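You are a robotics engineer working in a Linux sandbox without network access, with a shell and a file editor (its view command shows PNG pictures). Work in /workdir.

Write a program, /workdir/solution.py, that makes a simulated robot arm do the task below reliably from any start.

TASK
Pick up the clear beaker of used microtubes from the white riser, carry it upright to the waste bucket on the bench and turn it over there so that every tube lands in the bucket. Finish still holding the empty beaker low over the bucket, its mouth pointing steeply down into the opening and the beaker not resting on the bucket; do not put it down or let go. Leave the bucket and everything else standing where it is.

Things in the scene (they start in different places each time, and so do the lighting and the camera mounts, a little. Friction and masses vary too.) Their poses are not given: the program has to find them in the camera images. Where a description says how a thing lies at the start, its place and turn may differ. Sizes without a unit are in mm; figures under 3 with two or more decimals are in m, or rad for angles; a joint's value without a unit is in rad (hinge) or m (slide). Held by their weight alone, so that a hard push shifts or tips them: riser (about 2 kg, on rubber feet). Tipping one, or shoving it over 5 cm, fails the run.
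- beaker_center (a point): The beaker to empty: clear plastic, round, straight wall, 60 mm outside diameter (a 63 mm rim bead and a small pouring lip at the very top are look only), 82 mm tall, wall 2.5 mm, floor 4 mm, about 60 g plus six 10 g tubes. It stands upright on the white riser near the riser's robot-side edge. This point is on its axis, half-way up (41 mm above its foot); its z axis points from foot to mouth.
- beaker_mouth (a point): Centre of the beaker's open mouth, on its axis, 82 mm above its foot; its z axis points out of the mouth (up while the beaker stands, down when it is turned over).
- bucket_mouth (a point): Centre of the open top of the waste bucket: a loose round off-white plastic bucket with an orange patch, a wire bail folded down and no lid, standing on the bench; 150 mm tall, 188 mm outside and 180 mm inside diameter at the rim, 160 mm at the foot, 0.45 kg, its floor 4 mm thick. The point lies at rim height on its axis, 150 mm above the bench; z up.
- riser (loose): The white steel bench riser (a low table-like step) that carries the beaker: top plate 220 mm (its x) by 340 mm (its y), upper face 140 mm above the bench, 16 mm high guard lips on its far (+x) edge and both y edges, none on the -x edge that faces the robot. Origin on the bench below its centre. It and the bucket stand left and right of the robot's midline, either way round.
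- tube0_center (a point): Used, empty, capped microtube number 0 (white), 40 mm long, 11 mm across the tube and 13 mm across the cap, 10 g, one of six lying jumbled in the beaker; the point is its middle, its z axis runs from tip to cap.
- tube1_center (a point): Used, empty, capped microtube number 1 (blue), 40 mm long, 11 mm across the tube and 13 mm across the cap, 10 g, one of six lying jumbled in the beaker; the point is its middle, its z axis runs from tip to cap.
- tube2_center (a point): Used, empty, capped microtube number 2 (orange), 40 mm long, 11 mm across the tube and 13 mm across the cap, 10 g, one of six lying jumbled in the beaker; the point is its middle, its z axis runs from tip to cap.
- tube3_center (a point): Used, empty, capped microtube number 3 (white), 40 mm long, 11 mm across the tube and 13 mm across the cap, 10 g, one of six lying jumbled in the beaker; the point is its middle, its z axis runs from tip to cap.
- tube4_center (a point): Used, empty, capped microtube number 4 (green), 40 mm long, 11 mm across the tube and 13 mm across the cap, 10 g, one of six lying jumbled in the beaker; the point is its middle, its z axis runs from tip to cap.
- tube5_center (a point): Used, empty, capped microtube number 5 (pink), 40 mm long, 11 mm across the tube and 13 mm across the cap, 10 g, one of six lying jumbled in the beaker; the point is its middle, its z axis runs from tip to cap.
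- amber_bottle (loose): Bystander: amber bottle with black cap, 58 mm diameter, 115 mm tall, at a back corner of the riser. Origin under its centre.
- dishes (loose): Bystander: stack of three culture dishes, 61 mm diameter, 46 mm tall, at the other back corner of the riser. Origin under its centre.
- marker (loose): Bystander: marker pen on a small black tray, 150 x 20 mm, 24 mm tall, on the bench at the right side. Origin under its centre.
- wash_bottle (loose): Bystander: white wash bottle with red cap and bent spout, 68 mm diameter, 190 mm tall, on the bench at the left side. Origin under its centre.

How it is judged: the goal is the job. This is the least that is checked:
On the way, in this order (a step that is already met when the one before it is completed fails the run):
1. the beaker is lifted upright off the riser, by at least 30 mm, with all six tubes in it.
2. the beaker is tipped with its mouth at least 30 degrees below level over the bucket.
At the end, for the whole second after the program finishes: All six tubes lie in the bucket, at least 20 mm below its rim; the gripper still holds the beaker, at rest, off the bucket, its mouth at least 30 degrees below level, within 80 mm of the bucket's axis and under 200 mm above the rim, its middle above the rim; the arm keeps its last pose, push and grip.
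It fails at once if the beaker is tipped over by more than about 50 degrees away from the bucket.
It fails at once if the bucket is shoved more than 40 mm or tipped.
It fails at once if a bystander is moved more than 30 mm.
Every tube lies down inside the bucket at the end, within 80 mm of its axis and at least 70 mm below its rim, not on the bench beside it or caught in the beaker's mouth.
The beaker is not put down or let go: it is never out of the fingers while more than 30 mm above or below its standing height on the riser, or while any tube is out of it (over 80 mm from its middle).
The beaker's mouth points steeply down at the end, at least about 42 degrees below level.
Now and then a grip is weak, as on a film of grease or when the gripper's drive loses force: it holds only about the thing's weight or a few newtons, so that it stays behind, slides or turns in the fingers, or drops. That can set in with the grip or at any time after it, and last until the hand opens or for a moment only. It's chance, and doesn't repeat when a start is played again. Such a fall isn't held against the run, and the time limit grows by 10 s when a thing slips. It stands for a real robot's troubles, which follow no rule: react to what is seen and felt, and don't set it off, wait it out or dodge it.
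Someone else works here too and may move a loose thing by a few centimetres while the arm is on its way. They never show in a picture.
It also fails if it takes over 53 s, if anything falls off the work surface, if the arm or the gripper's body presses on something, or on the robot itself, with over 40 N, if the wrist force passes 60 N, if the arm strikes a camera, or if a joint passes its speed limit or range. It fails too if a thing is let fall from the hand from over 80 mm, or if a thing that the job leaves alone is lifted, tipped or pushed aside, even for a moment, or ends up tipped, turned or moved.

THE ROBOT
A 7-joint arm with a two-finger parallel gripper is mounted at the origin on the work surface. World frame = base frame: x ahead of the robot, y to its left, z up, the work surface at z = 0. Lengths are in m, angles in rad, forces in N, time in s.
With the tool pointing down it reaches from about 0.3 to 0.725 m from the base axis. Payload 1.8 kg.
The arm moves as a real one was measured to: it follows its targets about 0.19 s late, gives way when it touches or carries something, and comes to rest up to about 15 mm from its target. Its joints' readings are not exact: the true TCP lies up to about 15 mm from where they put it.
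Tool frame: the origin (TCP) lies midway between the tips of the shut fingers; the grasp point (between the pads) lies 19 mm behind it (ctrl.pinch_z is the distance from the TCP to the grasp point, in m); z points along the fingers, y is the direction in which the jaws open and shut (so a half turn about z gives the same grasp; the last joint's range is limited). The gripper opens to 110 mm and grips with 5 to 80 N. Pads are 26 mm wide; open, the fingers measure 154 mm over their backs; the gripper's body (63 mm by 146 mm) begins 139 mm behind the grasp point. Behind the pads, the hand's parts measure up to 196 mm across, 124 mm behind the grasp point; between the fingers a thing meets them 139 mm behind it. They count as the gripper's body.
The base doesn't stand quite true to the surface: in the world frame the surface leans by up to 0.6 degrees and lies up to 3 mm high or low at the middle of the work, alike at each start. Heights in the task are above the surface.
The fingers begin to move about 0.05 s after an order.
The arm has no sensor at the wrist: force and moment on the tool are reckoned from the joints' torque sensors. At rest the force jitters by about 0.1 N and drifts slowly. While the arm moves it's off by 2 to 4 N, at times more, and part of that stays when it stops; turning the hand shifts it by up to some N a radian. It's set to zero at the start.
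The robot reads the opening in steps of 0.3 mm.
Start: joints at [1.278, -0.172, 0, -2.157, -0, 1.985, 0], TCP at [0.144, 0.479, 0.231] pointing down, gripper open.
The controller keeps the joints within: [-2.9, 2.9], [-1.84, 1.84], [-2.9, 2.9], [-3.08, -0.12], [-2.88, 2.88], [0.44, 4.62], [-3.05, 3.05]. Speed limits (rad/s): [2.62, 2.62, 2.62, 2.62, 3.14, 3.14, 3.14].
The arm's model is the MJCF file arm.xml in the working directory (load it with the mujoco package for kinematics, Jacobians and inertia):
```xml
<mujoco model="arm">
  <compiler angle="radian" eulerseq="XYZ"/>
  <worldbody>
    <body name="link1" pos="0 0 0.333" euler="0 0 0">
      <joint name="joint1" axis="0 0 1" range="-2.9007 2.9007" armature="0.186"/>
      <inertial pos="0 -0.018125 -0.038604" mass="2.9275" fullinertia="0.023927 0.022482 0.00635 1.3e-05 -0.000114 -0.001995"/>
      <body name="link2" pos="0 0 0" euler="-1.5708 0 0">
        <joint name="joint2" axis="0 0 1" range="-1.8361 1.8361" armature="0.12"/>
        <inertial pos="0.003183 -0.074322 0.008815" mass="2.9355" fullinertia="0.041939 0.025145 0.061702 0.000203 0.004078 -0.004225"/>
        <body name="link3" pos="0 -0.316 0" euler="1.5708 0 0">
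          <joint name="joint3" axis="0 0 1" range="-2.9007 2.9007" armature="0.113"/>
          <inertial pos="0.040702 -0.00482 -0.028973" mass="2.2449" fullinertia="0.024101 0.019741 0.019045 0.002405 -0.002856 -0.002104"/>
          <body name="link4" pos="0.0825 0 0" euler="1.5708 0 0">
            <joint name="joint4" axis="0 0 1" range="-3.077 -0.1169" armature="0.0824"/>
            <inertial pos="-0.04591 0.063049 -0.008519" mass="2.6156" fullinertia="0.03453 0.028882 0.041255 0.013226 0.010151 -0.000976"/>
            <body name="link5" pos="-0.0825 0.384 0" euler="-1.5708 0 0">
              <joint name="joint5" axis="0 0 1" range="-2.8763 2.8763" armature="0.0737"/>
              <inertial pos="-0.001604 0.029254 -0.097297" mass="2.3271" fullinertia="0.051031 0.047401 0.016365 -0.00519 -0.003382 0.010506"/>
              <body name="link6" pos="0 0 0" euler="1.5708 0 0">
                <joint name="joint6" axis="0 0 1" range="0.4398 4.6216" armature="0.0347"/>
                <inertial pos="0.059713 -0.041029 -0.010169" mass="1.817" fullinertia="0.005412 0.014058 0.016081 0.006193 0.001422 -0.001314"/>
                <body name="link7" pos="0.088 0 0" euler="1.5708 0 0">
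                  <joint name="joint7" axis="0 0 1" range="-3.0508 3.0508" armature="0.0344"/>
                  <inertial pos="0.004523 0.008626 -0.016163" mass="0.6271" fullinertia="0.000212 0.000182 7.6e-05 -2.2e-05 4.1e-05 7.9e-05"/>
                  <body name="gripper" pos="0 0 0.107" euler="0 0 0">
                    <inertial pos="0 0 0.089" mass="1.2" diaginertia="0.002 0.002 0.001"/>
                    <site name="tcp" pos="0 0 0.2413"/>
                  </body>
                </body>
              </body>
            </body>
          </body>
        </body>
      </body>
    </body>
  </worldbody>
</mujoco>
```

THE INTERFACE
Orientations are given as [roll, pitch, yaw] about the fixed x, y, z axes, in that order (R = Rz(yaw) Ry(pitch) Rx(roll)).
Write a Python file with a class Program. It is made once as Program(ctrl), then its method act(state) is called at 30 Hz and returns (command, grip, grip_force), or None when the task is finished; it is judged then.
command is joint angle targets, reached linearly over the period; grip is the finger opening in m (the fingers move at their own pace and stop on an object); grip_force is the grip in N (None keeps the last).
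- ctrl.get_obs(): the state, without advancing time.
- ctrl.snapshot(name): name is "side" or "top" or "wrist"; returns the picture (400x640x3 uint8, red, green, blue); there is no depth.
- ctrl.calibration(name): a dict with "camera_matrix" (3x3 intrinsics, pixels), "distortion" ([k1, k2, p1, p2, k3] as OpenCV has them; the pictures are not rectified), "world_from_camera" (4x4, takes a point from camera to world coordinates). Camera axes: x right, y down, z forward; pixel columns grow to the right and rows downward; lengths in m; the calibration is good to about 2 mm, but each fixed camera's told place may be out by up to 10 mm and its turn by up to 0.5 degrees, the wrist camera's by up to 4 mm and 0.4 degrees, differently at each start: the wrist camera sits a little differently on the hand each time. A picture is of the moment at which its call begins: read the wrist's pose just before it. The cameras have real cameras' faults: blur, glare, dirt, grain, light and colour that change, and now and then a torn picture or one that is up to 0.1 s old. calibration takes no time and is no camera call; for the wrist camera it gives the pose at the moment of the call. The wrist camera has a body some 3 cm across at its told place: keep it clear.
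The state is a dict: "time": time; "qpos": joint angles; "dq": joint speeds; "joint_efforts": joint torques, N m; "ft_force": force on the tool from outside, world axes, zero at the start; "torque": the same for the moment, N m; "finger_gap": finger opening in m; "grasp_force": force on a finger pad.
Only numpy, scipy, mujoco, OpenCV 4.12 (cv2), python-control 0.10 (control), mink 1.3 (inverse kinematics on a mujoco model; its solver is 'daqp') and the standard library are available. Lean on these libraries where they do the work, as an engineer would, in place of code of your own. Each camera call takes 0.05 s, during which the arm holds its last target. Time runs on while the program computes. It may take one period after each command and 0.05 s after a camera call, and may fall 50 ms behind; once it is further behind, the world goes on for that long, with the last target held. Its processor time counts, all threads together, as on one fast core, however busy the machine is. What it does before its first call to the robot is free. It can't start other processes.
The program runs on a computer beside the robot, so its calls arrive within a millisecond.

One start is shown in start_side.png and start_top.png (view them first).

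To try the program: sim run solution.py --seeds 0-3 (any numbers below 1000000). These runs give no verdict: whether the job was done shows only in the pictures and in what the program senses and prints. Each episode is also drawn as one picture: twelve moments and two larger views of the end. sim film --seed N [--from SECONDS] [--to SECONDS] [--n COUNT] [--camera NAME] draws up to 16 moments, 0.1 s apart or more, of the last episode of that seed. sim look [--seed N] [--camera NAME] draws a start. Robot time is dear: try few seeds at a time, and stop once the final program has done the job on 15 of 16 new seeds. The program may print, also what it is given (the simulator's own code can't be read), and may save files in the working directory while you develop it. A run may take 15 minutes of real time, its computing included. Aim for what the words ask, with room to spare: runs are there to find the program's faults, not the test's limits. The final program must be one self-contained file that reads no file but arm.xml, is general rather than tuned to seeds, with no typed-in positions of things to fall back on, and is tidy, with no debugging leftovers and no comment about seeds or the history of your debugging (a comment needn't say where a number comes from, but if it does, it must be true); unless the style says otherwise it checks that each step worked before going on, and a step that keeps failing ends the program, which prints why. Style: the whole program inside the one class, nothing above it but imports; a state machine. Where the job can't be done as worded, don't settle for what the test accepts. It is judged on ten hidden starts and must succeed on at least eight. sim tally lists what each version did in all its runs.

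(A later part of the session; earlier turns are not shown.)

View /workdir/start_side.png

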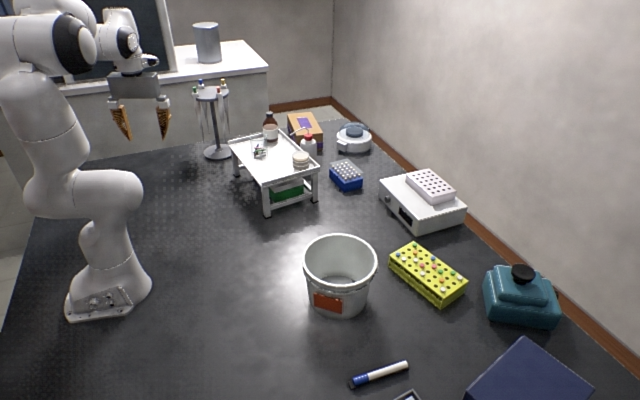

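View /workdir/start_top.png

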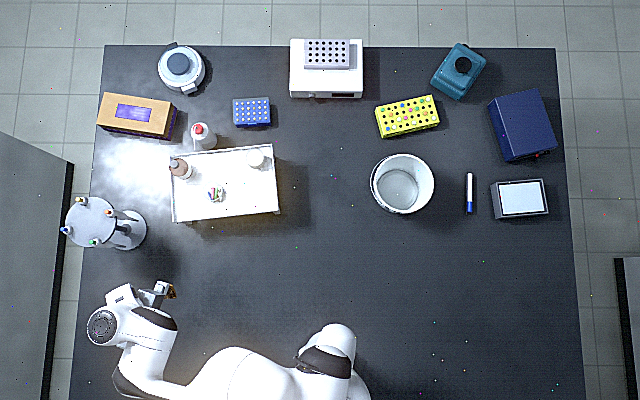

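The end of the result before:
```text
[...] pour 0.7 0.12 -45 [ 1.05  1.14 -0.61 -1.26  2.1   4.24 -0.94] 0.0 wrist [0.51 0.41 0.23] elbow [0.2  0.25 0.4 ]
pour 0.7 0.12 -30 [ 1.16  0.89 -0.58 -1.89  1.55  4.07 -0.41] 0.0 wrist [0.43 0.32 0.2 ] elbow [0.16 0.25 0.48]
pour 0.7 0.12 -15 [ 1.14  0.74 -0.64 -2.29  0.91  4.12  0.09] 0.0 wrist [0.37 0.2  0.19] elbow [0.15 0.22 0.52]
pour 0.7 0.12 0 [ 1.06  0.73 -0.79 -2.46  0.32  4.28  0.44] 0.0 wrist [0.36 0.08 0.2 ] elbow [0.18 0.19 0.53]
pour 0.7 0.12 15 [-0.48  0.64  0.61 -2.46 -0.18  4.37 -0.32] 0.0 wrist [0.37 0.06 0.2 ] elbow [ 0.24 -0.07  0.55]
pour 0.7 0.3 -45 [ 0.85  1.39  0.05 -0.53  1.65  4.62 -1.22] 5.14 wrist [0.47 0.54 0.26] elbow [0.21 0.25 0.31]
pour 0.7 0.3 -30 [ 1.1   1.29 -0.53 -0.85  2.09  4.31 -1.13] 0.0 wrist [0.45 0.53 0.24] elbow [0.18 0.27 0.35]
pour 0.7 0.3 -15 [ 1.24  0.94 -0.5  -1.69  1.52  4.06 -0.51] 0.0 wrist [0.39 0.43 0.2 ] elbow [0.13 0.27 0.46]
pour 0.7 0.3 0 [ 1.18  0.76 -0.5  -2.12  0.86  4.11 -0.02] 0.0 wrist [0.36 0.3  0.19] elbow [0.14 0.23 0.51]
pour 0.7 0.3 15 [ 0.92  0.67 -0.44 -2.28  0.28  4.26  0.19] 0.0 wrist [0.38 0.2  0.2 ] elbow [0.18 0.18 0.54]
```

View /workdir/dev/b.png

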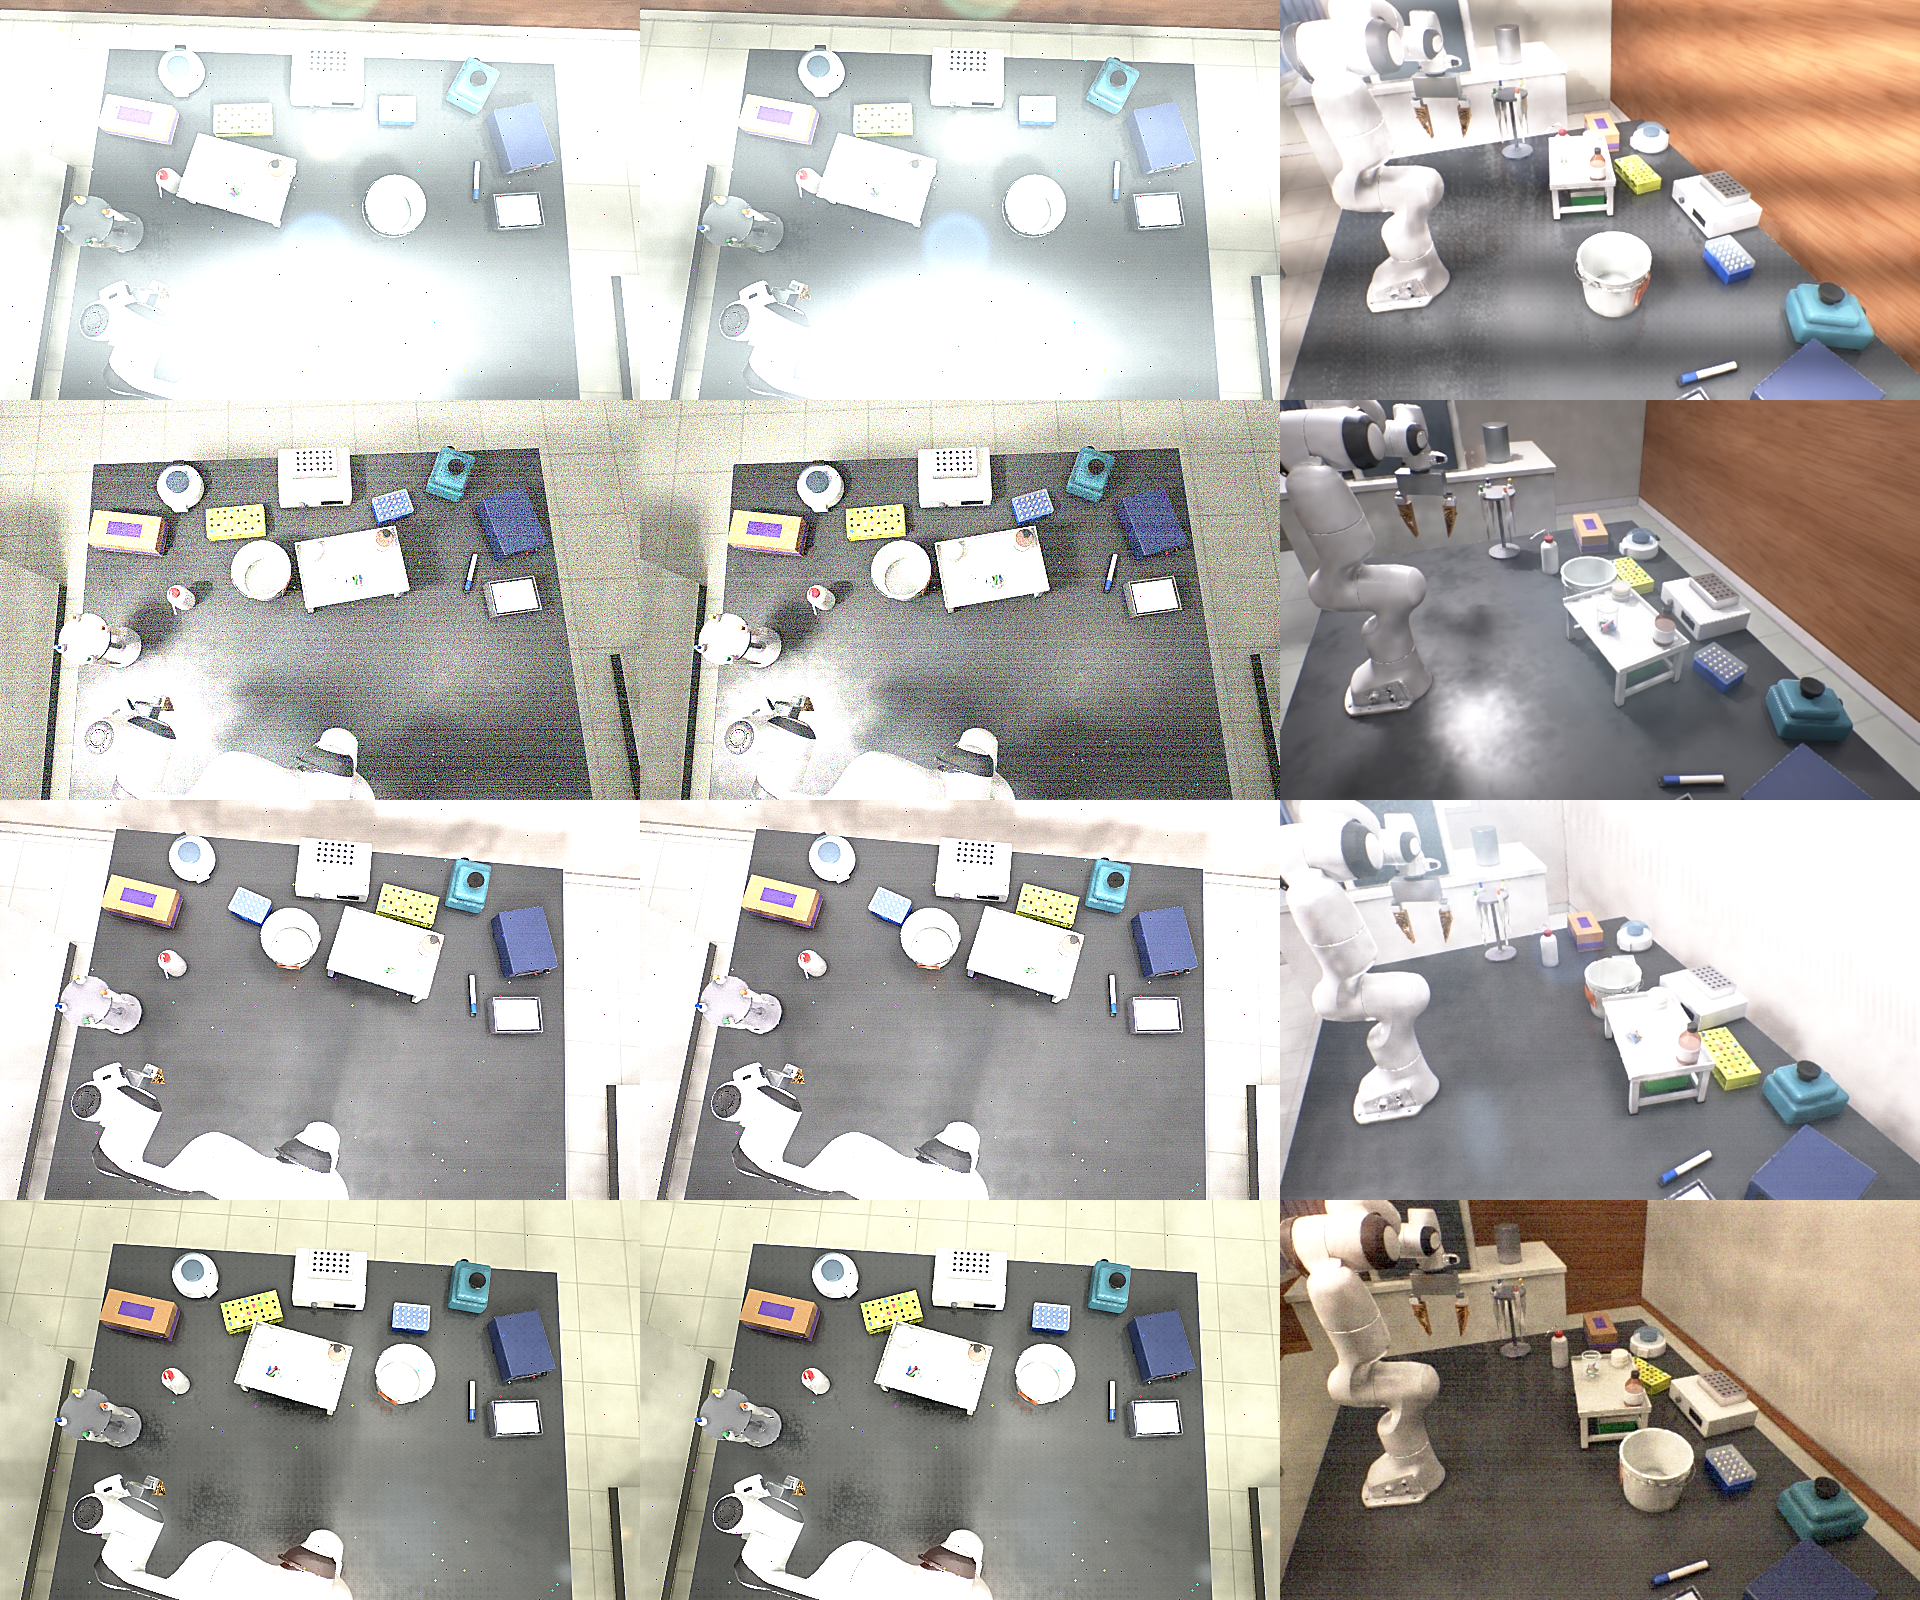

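```bash
cd /workdir; cat > solution.py <<'E'
import cv2
import mink
import mujoco
import numpy as np
from scipy.spatial.transform import Rotation


class Program:
    DT = 1 / 30
    RISER_TOP = 0.140
    RISER_HALF = (0.110, 0.170)
    BUCKET_RIM = 0.150
    BUCKET_RADIUS = 0.094
    GRASP_PITCH = np.radians(20)
    POUR_PITCH = np.radians(8)
    OPEN = 0.11

    def __init__(self, ctrl):
        self.ctrl = ctrl
        self.model = mujoco.MjModel.from_xml_path("arm.xml")
        self.config = mink.Configuration(self.model)
        self.limits = [mink.ConfigurationLimit(self.model, min_distance_from_limits=0.06)]
        self.tool_task = mink.FrameTask("tcp", "site", position_cost=1.0, orientation_cost=0.3)
        self.elbow_task = mink.PostureTask(self.model, cost=[0, 0, 0.02, 0, 0, 0, 0])
        self.pinch = ctrl.pinch_z
        self.grip, self.force = self.OPEN, 20.0
        self.bias = np.zeros(7)
        self.machine = None

    def act(self, state):
        self.obs = state
        if self.machine is None:
            self.q = np.array(state["qpos"])
            self.machine = self.run()
        if next(self.machine, "finished") == "finished":
            return None
        low, high = self.model.jnt_range.T
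        return np.clip(self.q + self.bias, low + 0.03, high - 0.03), self.grip, self.force

    # ---- kinematics
    @staticmethod
    def rotation(yaw, pitch):
        return Rotation.from_euler("ZYZ", [yaw, np.pi / 2 + pitch, np.pi]).as_matrix()

    def hand(self, q):
        self.config.update(q)
        tcp = self.config.get_transform_frame_to_world("tcp", "site").as_matrix()
        return tcp[:3, 3] - self.pinch * tcp[:3, 2], tcp[:3, :3]

    def solve(self, pose, q):
        R = self.rotation(pose[3], pose[4])
        self.tool_task.set_target(mink.SE3.from_rotation_and_translation(
            mink.SO3.from_matrix(R), pose[:3] + self.pinch * R[:, 2]))
        self.elbow_task.set_target(np.array([0, 0, pose[5], 0, 0, 0, 0]))
        self.config.update(q)
        for _ in range(60):
            step = mink.solve_ik(self.config, [self.tool_task, self.elbow_task], 1.0, "daqp",
                                 damping=1e-5, limits=self.limits)
            size = np.abs(step).max()
            self.config.integrate_inplace(step, min(1.0, 0.3 / max(size, 1e-9)))
            if size < 2e-3:
                break
        self.miss = np.linalg.norm(self.tool_task.compute_error(self.config) * [1, 1, 1, .2, .2, .2])
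        return self.config.q.copy()

    def stance(self, xy, side):
        reach, length, room = np.hypot(*xy), 0.34, 0.35
        cosine = (reach ** 2 + length ** 2 - room ** 2) / (2 * reach * length)
        swing = np.arccos(np.clip(cosine, -1, np.cos(np.radians(18))))
        return np.arctan2(xy[1], xy[0]) - side * swing, -0.5 * side

    # ---- motion
    def follow(self, path, duration):
        path = np.asarray(path)
        knots = np.linspace(0, 1, len(path))
        rate = np.abs(np.diff(path, axis=0)).max() * (len(path) - 1)
        ticks = int(np.ceil(max(duration, rate * np.pi / 2 / 1.5) / self.DT))
        for s in 0.5 - 0.5 * np.cos(np.pi * np.arange(1, ticks + 1) / ticks):
            self.q = np.array([np.interp(s, knots, column) for column in path.T])
            yield

    def line(self, pose, duration):
        path = [self.q]
        for p in np.linspace(self.pose, pose, 13)[1:]:
            path.append(self.solve(p, path[-1]))
        self.pose = np.array(pose)
        yield from self.follow(path, duration)

    def wait(self, seconds):
        for _ in range(round(seconds / self.DT)):
            yield

    def settle(self, seconds=0.6):
        yield from self.wait(0.3)
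        for _ in range(round(seconds / self.DT)):
            self.bias += 0.08 * (self.q - self.obs["qpos"])
            yield

    # ---- vision
    def picture(self, name, count=3):
        camera = self.ctrl.calibration(name)
        frames = np.array([self.ctrl.snapshot(name) for _ in range(count)])
        return np.sort(frames, axis=0)[count // 2].astype(np.float32), camera

    @staticmethod
    def project(camera, points):
        T, K = camera["world_from_camera"], camera["camera_matrix"]
        local = (points - T[:3, 3]) @ T[:3, :3]
        return (local[..., :2] / np.maximum(local[..., 2:], 1e-3) * np.diag(K)[:2] + K[:2, 2]).astype(np.float32)

    def survey(self, view):
        image, camera = view
        cell = 0.004
        X, Y = np.meshgrid(np.arange(0.2, 0.95, cell), np.arange(-0.7, 0.7, cell), indexing="ij")
        grid = np.dstack([X, Y, np.full_like(X, self.BUCKET_RIM)])
        plan = cv2.remap(image, self.project(camera, grid), None, cv2.INTER_LINEAR, borderMode=cv2.BORDER_REPLICATE)
        grey = cv2.GaussianBlur(plan.min(axis=2), (0, 0), 1.2)
        gx, gy = np.gradient(grey)
        norm = np.hypot(gx, gy) + 0.06 * (270 - cv2.blur(grey, (15, 15)))
        gx, gy = gx / norm, gy / norm
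        U, V = np.meshgrid(*[np.arange(-55, 56) * cell] * 2, indexing="ij")

        def match(inside, allowed):
            kx, ky = np.gradient(cv2.GaussianBlur(inside.astype(np.float32), (0, 0), 0.8))
            score = (cv2.filter2D(gx, -1, kx) + cv2.filter2D(gy, -1, ky)) / np.hypot(kx, ky).sum()
            best = np.argmax(np.where(allowed, score, -1))
            return score.flat[best], np.array([X.flat[best], Y.flat[best]])

        area = (X > 0.35) & (X < 0.8) & (np.abs(Y) < 0.46)
        fits = []
        for yaw in np.radians(np.arange(-33, 34, 3)):
            u, v = U * np.cos(yaw) + V * np.sin(yaw), V * np.cos(yaw) - U * np.sin(yaw)
            fits.append((*match((np.abs(u) < self.RISER_HALF[0]) & (np.abs(v) < self.RISER_HALF[1]), area), yaw))
        riser_score, riser, yaw = max(fits, key=lambda fit: fit[0])
        u = (X - riser[0]) * np.cos(yaw) + (Y - riser[1]) * np.sin(yaw)
        v = (Y - riser[1]) * np.cos(yaw) - (X - riser[0]) * np.sin(yaw)
        beside = (np.abs(u) > self.RISER_HALF[0] + 0.06) | (np.abs(v) > self.RISER_HALF[1] + 0.06)
        bucket_score, bucket = match(np.hypot(U, V) < self.BUCKET_RADIUS, area & beside)
        front = (u > 0.015 - self.RISER_HALF[0]) & (u < 0.015) & (np.abs(v) < self.RISER_HALF[1] - 0.035)
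        smooth = cv2.GaussianBlur(plan, (0, 0), 0.8)
        stain = np.linalg.norm(smooth - np.median(smooth[front], axis=0), axis=2) * front
        stain = cv2.GaussianBlur(np.maximum(stain - 2 * np.median(stain[front]), 0), (0, 0), 3.5)
        best = np.argmax(stain)
        return dict(riser=riser, yaw=yaw, bucket=bucket, beaker=np.array([X.flat[best], Y.flat[best]]),
                    scores=(riser_score, bucket_score, stain.flat[best]), loc=(u.flat[best], v.flat[best]))
E
cat > dev/t1.py <<'E'
import sys;sys.path.insert(0,'.')
import pickle,glob,cv2,numpy as np,time
from solution import Program
np.set_printoptions(precision=2,suppress=True,linewidth=200)
class C: pinch_z=.0189
P=Program(C);ims=[]
for f in sorted(glob.glob('dev/p_*.pkl')):
    d=pickle.load(open(f,'rb'));cal=d['top'][0];im=np.median(d['top'][1],0).astype('f4')
    t=time.process_time();r=P.survey((im,cal));print(f,r['riser'],round(r['yaw'],2),r['bucket'],r['beaker'],np.array(r['scores']),np.array(r['loc'])*1000,round(time.process_time()-t,2))
    im=im.astype('u1');a=np.linspace(0,6.28,30)
    for c,rad in((r['bucket'],.094),(r['beaker'],.04)):
        cv2.polylines(im,[P.project(cal,np.c_[c[0]+rad*np.cos(a),c[1]+rad*np.sin(a),a*0+.15]).round().astype('i4')],True,(255,0,0))
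    c,s=np.cos(r['yaw']),np.sin(r['yaw']);k=np.array([[1,1],[1,-1],[-1,-1],[-1,1]])*[.11,.17]@np.array([[c,s],[-s,c]])+r['riser']
    cv2.polylines(im,[P.project(cal,np.c_[k,[.15]*4]).round().astype('i4')],True,(255,0,0))
    ims.append(im[80:270,130:510])
cv2.imwrite('dev/a.png',np.vstack([np.hstack(ims[i:i+4]) for i in range(0,20,4)])[:,:,::-1])
for x,y in [(.40,.05),(.42,.17),(.45,.3),(.55,.03),(.55,.3),(.7,.05),(.7,.35)]:
    yaw,e=P.stance(np.array([x,y]),1);q=np.array([1.4,.5,-.5,-2.4,1.3,4.1,0]);print(x,y,np.degrees(yaw))
    for nm,back,z,pit in[('grasp',0,.185,20),('pre',.09,.215,20),('lift',0,.32,20),('look',.04,.3,55),('pour',0,.235,8)]:
        t=time.time();qq=P.solve(np.array([x-back*np.cos(yaw),y-back*np.sin(yaw),z,yaw,np.radians(pit),e]),q)
        print('  ',nm,qq,round(P.miss,4),P.config.data.xpos[5],round(time.time()-t,4))
E
python dev/t1.py
```

View /workdir/dev/a.png

```text
dev/p_0_50998.pkl [ 0.48 -0.14] 0.05 [0.53 0.17] [ 0.42 -0.16] [  0.71   0.66 164.97] [-64.96 -16.62] 0.17
dev/p_1_51255.pkl [0.71 0.12] -0.21 [ 0.62 -0.3 ] [0.67 0.14] [  0.7    0.55 162.58] [-42.45   7.33] 0.16
dev/p_2_51467.pkl [0.65 0.3 ] -0.26 [ 0.6 -0.1] [0.62 0.34] [  0.72   0.68 122.74] [-36.36  27.53] 0.16
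dev/p_3_51514.pkl [ 0.6  -0.11] 0.21 [0.65 0.21] [ 0.54 -0.09] [ 0.77  0.76 75.8 ] [-58.44  32.87] 0.16
dev/p_x206053.pkl [ 0.66 -0.07] -0.16 [0.58 0.24] [ 0.6  -0.09] [  0.63   0.62 167.45] [-52.18 -28.51] 0.17
dev/p_x212086.pkl [0.62 0.11] -0.21 [ 0.62 -0.26] [0.59 0.18] [ 0.79  0.82 87.94] [-41.53  60.69] 0.17
dev/p_x217033.pkl [0.56 0.29] -0.21 [ 0.5  -0.22] [0.51 0.3 ] [ 0.77  0.79 16.45] [-48.61  -2.15] 0.17
dev/p_x220253.pkl [ 0.5  -0.18] -0.1 [0.5 0.2] [ 0.46 -0.21] [  0.71   0.71 105.71] [-36.02 -39.98] 0.16
dev/p_x221879.pkl [0.54 0.2 ] -0.21 [ 0.58 -0.3 ] [0.51 0.25] [  0.74   0.36 163.8 ] [-42.11  44.21] 0.17
dev/p_x222275.pkl [ 0.66 -0.18] -0.1 [0.53 0.3 ] [ 0.63 -0.15] [ 0.77  0.78 75.96] [-30.36  20.94] 0.16
dev/p_x225168.pkl [ 0.63 -0.1 ] 0.16 [0.63 0.2 ] [ 0.59 -0.11] [ 0.79  0.79 56.92] [-45.96  -8.92] 0.16
dev/p_x229793.pkl [ 0.66 -0.19] -0.16 [0.52 0.19] [ 0.62 -0.25] [  0.68   0.72 136.15] [-34.7  -62.19] 0.16
dev/p_x234050.pkl [ 0.67 -0.18] -0.21 [0.7  0.14] [ 0.61 -0.2 ] [ 0.82  0.82 27.05] [-55.36 -28.13] 0.16
dev/p_x242861.pkl [ 0.62 -0.21] 0.21 [0.61 0.1 ] [ 0.55 -0.18] [ 0.59  0.78 63.28] [-56.78  40.69] 0.16
dev/p_x244158.pkl [0.51 0.19] 0.16 [ 0.54 -0.24] [0.47 0.16] [  0.66   0.62 126.67] [-40.56 -25.97] 0.16
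dev/p_x246489.pkl [ 0.52 -0.08] -0.1 [0.53 0.28] [ 0.48 -0.12] [  0.74   0.67 139.94] [-36.02 -39.98] 0.16
dev/p_x247656.pkl [0.62 0.14] -0.05 [ 0.52 -0.15] [0.56 0.08] [  0.75   0.79 103.23] [-56.78 -63.06] 0.16
dev/p_x247859.pkl [ 0.51 -0.21] -0.21 [0.62 0.26] [ 0.48 -0.14] [  0.66   0.67 114.65] [-42.36  64.61] 0.16
dev/p_x248032.pkl [0.64 0.12] -0.05 [ 0.54 -0.33] [0.57 0.08] [  0.74   0.7  122.94] [-65.81 -43.5 ] 0.16
dev/p_x249366.pkl [0.67 0.18] -0.16 [ 0.58 -0.29] [0.65 0.23] [  0.75   0.7  141.85] [-31.84  47.61] 0.16
0.4 0.05 -48.289072953808585
   grasp [ 1.54  0.53 -0.5  -2.47  2.09  4.23 -0.31] 0.0 [0.19 0.32 0.22] 0.0018
   pre [ 1.71  0.49 -0.5  -2.35  2.3   4.39 -0.44] 0.0 [0.14 0.39 0.25] 0.0007
   lift [ 1.49  0.12 -0.5  -2.45  2.02  4.52 -0.59] 0.0 [0.21 0.33 0.36] 0.0005
   look [ 1.33 -0.17 -0.5  -2.21  2.41  4.4  -1.16] 0.0 [0.29 0.3  0.55] 0.0006
   pour [ 1.56  0.6  -0.5  -2.46  2.05  4.38 -0.25] 0.0 [0.19 0.32 0.2 ] 0.0005
0.42 0.17 -27.878317206651566
   grasp [ 1.73  0.53 -0.5  -2.47  1.92  4.18 -0.28] 0.0 [0.13 0.35 0.22] 0.0004
   pre [ 1.92  0.47 -0.5  -2.4   2.14  4.32 -0.42] 0.0 [0.06 0.4  0.25] 0.0005
   lift [ 1.68  0.13 -0.5  -2.44  1.89  4.43 -0.62] 0.0 [0.15 0.37 0.37] 0.0005
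   look [ 1.5  -0.1  -0.5  -2.12  2.41  4.31 -1.34] 0.0 [0.24 0.36 0.56] 0.0006
   pour [ 1.74  0.6  -0.5  -2.47  1.87  4.34 -0.2 ] 0.0 [0.13 0.34 0.2 ] 0.0004
0.45 0.3 -5.361406252271913
   grasp [ 1.77  0.53 -0.5  -2.5   1.52  4.11 -0.16] 0.0 [0.11 0.35 0.22] 0.0004
   pre [ 2.01  0.41 -0.5  -2.52  1.79  4.21 -0.31] 0.0 [0.03 0.37 0.25] 0.0004
   lift [ 1.75  0.13 -0.5  -2.43  1.63  4.25 -0.65] 0.0 [0.12 0.38 0.37] 0.0004
   look [ 1.54  0.01 -0.5  -1.95  2.48  4.14 -1.69] 0.0 [0.24 0.41 0.58] 0.0007
   pour [ 1.78  0.6  -0.5  -2.5   1.49  4.29 -0.08] 0.0 [0.11 0.34 0.19] 0.0006
0.55 0.03 -34.542205234785406
   grasp [ 1.22  0.52 -0.5  -2.51  1.47  4.1  -0.14] 0.0 [0.28 0.23 0.22] 0.0006
   pre [ 1.46  0.41 -0.5  -2.54  1.74  4.2  -0.29] 0.0 [0.21 0.29 0.25] 0.0005
   lift [ 1.2   0.13 -0.5  -2.43  1.6   4.23 -0.64] 0.0 [0.31 0.26 0.37] 0.0004
   look [ 0.98  0.03 -0.5  -1.93  2.5   4.12 -1.74] 0.0 [0.42 0.22 0.58] 0.0007
   pour [ 1.22  0.6  -0.5  -2.5   1.43  4.29 -0.06] 0.0 [0.27 0.23 0.19] 0.0003
0.55 0.3 3.4505051631396326
   grasp [ 1.45  0.51 -0.5  -2.55  0.94  4.09  0.03] 0.0 [0.21 0.28 0.22] 0.0003
   pre [ 1.69  0.33 -0.5  -2.71  1.2   4.17 -0.08] 0.0 [0.12 0.28 0.25] 0.0003
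   lift [ 1.49  0.11 -0.5  -2.48  1.22  4.04 -0.55] 0.0 [0.21 0.33 0.36] 0.0004
   look [ 1.25  0.13 -0.5  -1.77  2.7   3.97 -2.21] 0.0 [0.36 0.36 0.6 ] 0.0009
   pour [ 1.44  0.58 -0.5  -2.54  0.94  4.31  0.09] 0.0 [0.21 0.27 0.19] 0.0004
0.7 0.05 -13.91438322002513
   grasp [ 0.84  0.56 -0.5  -2.42  0.63  4.04  0.09] 0.0 [0.37 0.12 0.22] 0.0005
   pre [ 1.02  0.35 -0.5  -2.66  0.8   4.13 -0.  ] 0.0 [0.28 0.15 0.24] 0.0004
   lift [ 0.9   0.19 -0.5  -2.38  0.92  3.88 -0.42] 0.0 [0.38 0.17 0.36] 0.0005
   look [ 0.38  0.3  -0.15 -1.49  2.82  3.97 -2.49] 0.0015 [0.54 0.15 0.61] 0.0011
   pour [ 0.84  0.63 -0.5  -2.4   0.65  4.27  0.13] 0.0 [0.37 0.12 0.19] 0.0005
0.7 0.35 8.565051177077983
   grasp [ 1.16  0.7  -0.5  -2.14  0.65  3.89  0.05] 0.0 [0.36 0.3  0.22] 0.0004
   pre [ 1.31  0.48 -0.5  -2.41  0.77  3.99 -0.04] 0.0 [0.27 0.29 0.25] 0.0004
   lift [ 1.21  0.39 -0.5  -2.1   0.95  3.73 -0.44] 0.0 [0.36 0.34 0.36] 0.0005
   look [ 0.61  0.66  0.02 -0.91  2.82  4.17 -2.58] 0.0011 [0.53 0.37 0.61] 0.0011
   pour [ 1.16  0.76 -0.5  -2.12  0.66  4.11  0.08] 0.0 [0.37 0.29 0.19] 0.0004
```

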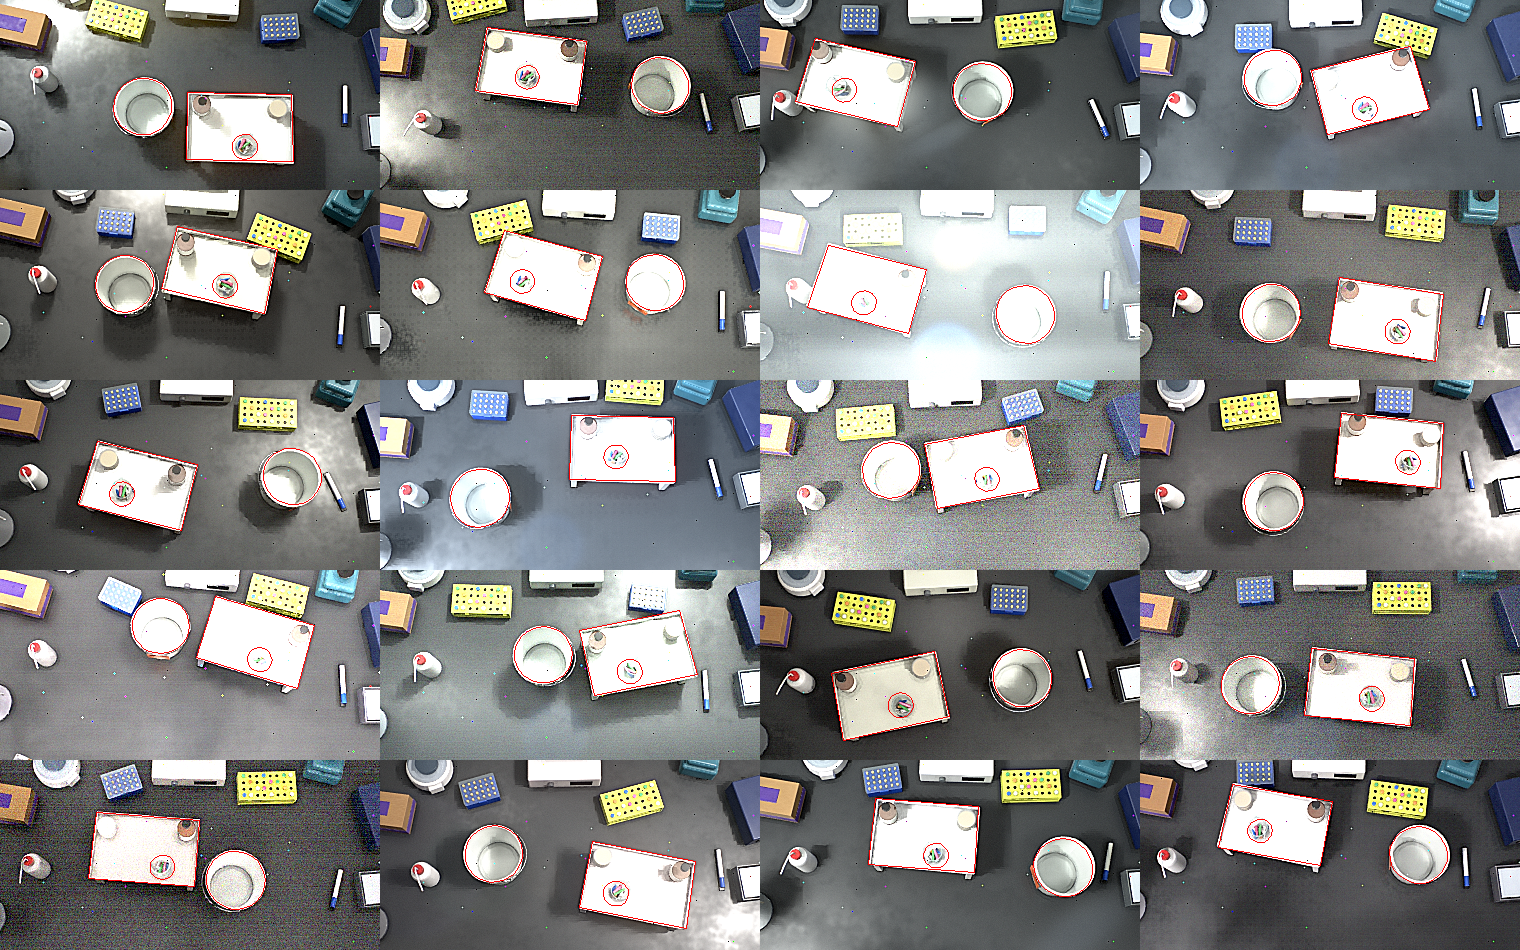

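```bash
cd /workdir; cat > dev/tail1.py <<'E'

import pickle
from scipy.interpolate import make_interp_spline
Base=Program
class Program(Base):
    def act(s,st):
        r=Base.act(s,st)
        if not hasattr(s,'tr'): s.tr=[]
        s.tr.append((st,s.q.copy(),s.bias.copy()))
        if r is None: pickle.dump((s.shots,s.tr,s.sv),open('dev/d_%d.pkl'%s.key,'wb'))
        return r
    def shot(s,name):
        v=s.picture('wrist');p,R=s.hand(s.obs['qpos']);pd,_=s.hand(s.q)
        s.shots[name]=(v[0].astype('u1'),v[1],p,R)
        print(name,round(s.obs['time'],1),'err',np.round((p-pd)*1000,1),'bias',s.bias.round(3),'F',s.obs['ft_force'].round(2),s.obs['finger_gap'],round(s.obs['grasp_force'],1))
    def at(s,xy,back,z,yaw,e,pitch=None):
        return np.array([xy[0]-back*np.cos(yaw),xy[1]-back*np.sin(yaw),z,yaw,pitch or s.GRASP_PITCH,e])
    def run(s):
        s.shots={}
        v=s.picture('top');s.key=int(abs(v[1]['world_from_camera'][0,3])*1e6);print(s.key)
        r=s.sv=s.survey(v);b=r['beaker'];side=np.sign(r['riser'][1]-r['bucket'][1])
        yaw,e=s.stance(b,side)
        s.pose=s.at(b,.05,.32,yaw,e)
        q=s.solve(s.pose,np.array([1.4*side,.2,-.5*side,-2.4,1.3*side,4.1,0]))
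        t=np.linspace(0,1,30)[:,None]
        path=s.q+(q-s.q)*t;path[:,1]-=0.45*np.sin(np.pi*t[:,0])
        yield from s.follow(path,2.5)
        yield from s.settle();s.shot('high')
        yield from s.line(s.at(b,.1,.29,yaw,e),.8)
        yield from s.line(s.at(b,.1,.21,yaw,e),1.)
        yield from s.settle();s.shot('pre')
        yield from s.line(s.at(b,-.004,.185,yaw,e),1.5)
        yield from s.settle();s.shot('at')
        s.grip=0.03;s.force=25
        yield from s.wait(1.2);s.shot('shut')
        yield from s.line(s.at(b,-.004,.32,yaw,e),1.5)
        yield from s.settle();s.shot('lift')
        k=r['bucket'];yaw2,e2=s.stance(k,-side)
        end=s.at(k,0.06,.32,yaw2,e2);mid=(s.pose+end)/2;az=np.arctan2(mid[1],mid[0]);mid[:2]*=max(1,.62/np.hypot(*mid[:2]))
        path=[s.q]
        for p in make_interp_spline([0,.5,1],[s.pose,mid,end],k=2)(np.linspace(0,1,41)[1:]): path.append(s.solve(p,path[-1]))
        s.pose=end
        yield from s.follow(path,3.5)
        yield from s.settle();s.shot('bucket')
        q7=s.q[6];dirn=-np.sign(q7)
        yield from s.line(s.at(k,-0.01,.245,yaw2,e2,s.POUR_PITCH),1.5)
        yield from s.settle();s.shot('low')
        dirn=-np.sign(s.q[6]);q=s.q.copy();q[6]=np.clip(q[6]+dirn*np.pi,-2.95,2.95)
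        yield from s.follow([s.q,q],4.)
        yield from s.settle();s.shot('end')
E
cat solution.py dev/tail1.py > dev/run1.py
cat > dev/t2.py <<'E'
import sys;sys.path.insert(0,'.')
import numpy as np
from solution import Program
np.set_printoptions(precision=2,suppress=True,linewidth=200)
class C: pinch_z=.0189
P=Program(C);q0=np.array([1.278,-0.172,0,-2.157,0,1.985,0])
for x,y in [(.40,.05),(.45,.3),(.7,.05),(.7,.35)]:
  for side in (1,-1):
    b=np.array([x,y*side]);yaw,e=P.stance(b,side)
    q=P.solve(np.array([x-.05*np.cos(yaw),b[1]-.05*np.sin(yaw),.32,yaw,.35,e]),np.array([1.4*side,.2,-.5*side,-2.4,1.3*side,4.1,0]))
    t=np.linspace(0,1,9)[:,None];path=q0+(q-q0)*t;path[:,1]-=0.45*np.sin(np.pi*t[:,0])
    print(b,*[P.hand(k)[0] for k in path])
E
python dev/t2.py
```

```text
[0.4  0.05] [0.14 0.48 0.25] [0.14 0.58 0.36] [0.17 0.62 0.49] [0.26 0.61 0.59] [0.36 0.56 0.59] [0.45 0.48 0.51] [0.49 0.36 0.4 ] [0.46 0.22 0.32] [0.37 0.09 0.32]
[ 0.4  -0.05] [0.14 0.48 0.25] [0.37 0.46 0.36] [0.53 0.38 0.49] [0.61 0.28 0.59] [0.64 0.19 0.59] [0.65 0.09 0.51] [0.61 0.   0.4 ] [ 0.5  -0.06  0.32] [ 0.37 -0.09  0.32]
[0.45 0.3 ] [0.14 0.48 0.25] [0.12 0.57 0.35] [0.13 0.62 0.47] [0.17 0.63 0.57] [0.24 0.62 0.59] [0.32 0.59 0.54] [0.38 0.53 0.45] [0.41 0.43 0.36] [0.4  0.3  0.32]
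[ 0.45 -0.3 ] [0.14 0.48 0.25] [0.37 0.45 0.35] [0.54 0.33 0.47] [0.63 0.18 0.57] [0.66 0.05 0.59] [ 0.66 -0.08  0.54] [ 0.62 -0.2   0.45] [ 0.52 -0.28  0.36] [ 0.4  -0.3   0.32]
[0.7  0.05] [0.14 0.48 0.25] [0.19 0.53 0.34] [0.26 0.55 0.44] [0.34 0.54 0.52] [0.43 0.49 0.55] [0.53 0.42 0.53] [0.61 0.33 0.47] [0.65 0.2  0.38] [0.65 0.06 0.32]
[ 0.7  -0.05] [0.14 0.48 0.25] [0.3  0.48 0.34] [0.43 0.43 0.44] [0.53 0.35 0.52] [0.6  0.27 0.55] [0.65 0.19 0.53] [0.68 0.1  0.47] [0.68 0.01 0.38] [ 0.65 -0.06  0.32]
[0.7  0.35] [0.14 0.48 0.25] [0.17 0.55 0.34] [0.22 0.58 0.44] [0.28 0.59 0.52] [0.36 0.58 0.56] [0.45 0.56 0.55] [0.54 0.51 0.48] [0.61 0.44 0.4 ] [0.65 0.34 0.32]
[ 0.7  -0.35] [0.14 0.48 0.25] [0.32 0.47 0.34] [0.47 0.4  0.44] [0.58 0.3  0.52] [0.66 0.18 0.56] [0.71 0.05 0.55] [ 0.74 -0.09  0.48] [ 0.72 -0.23  0.4 ] [ 0.65 -0.34  0.32]
```

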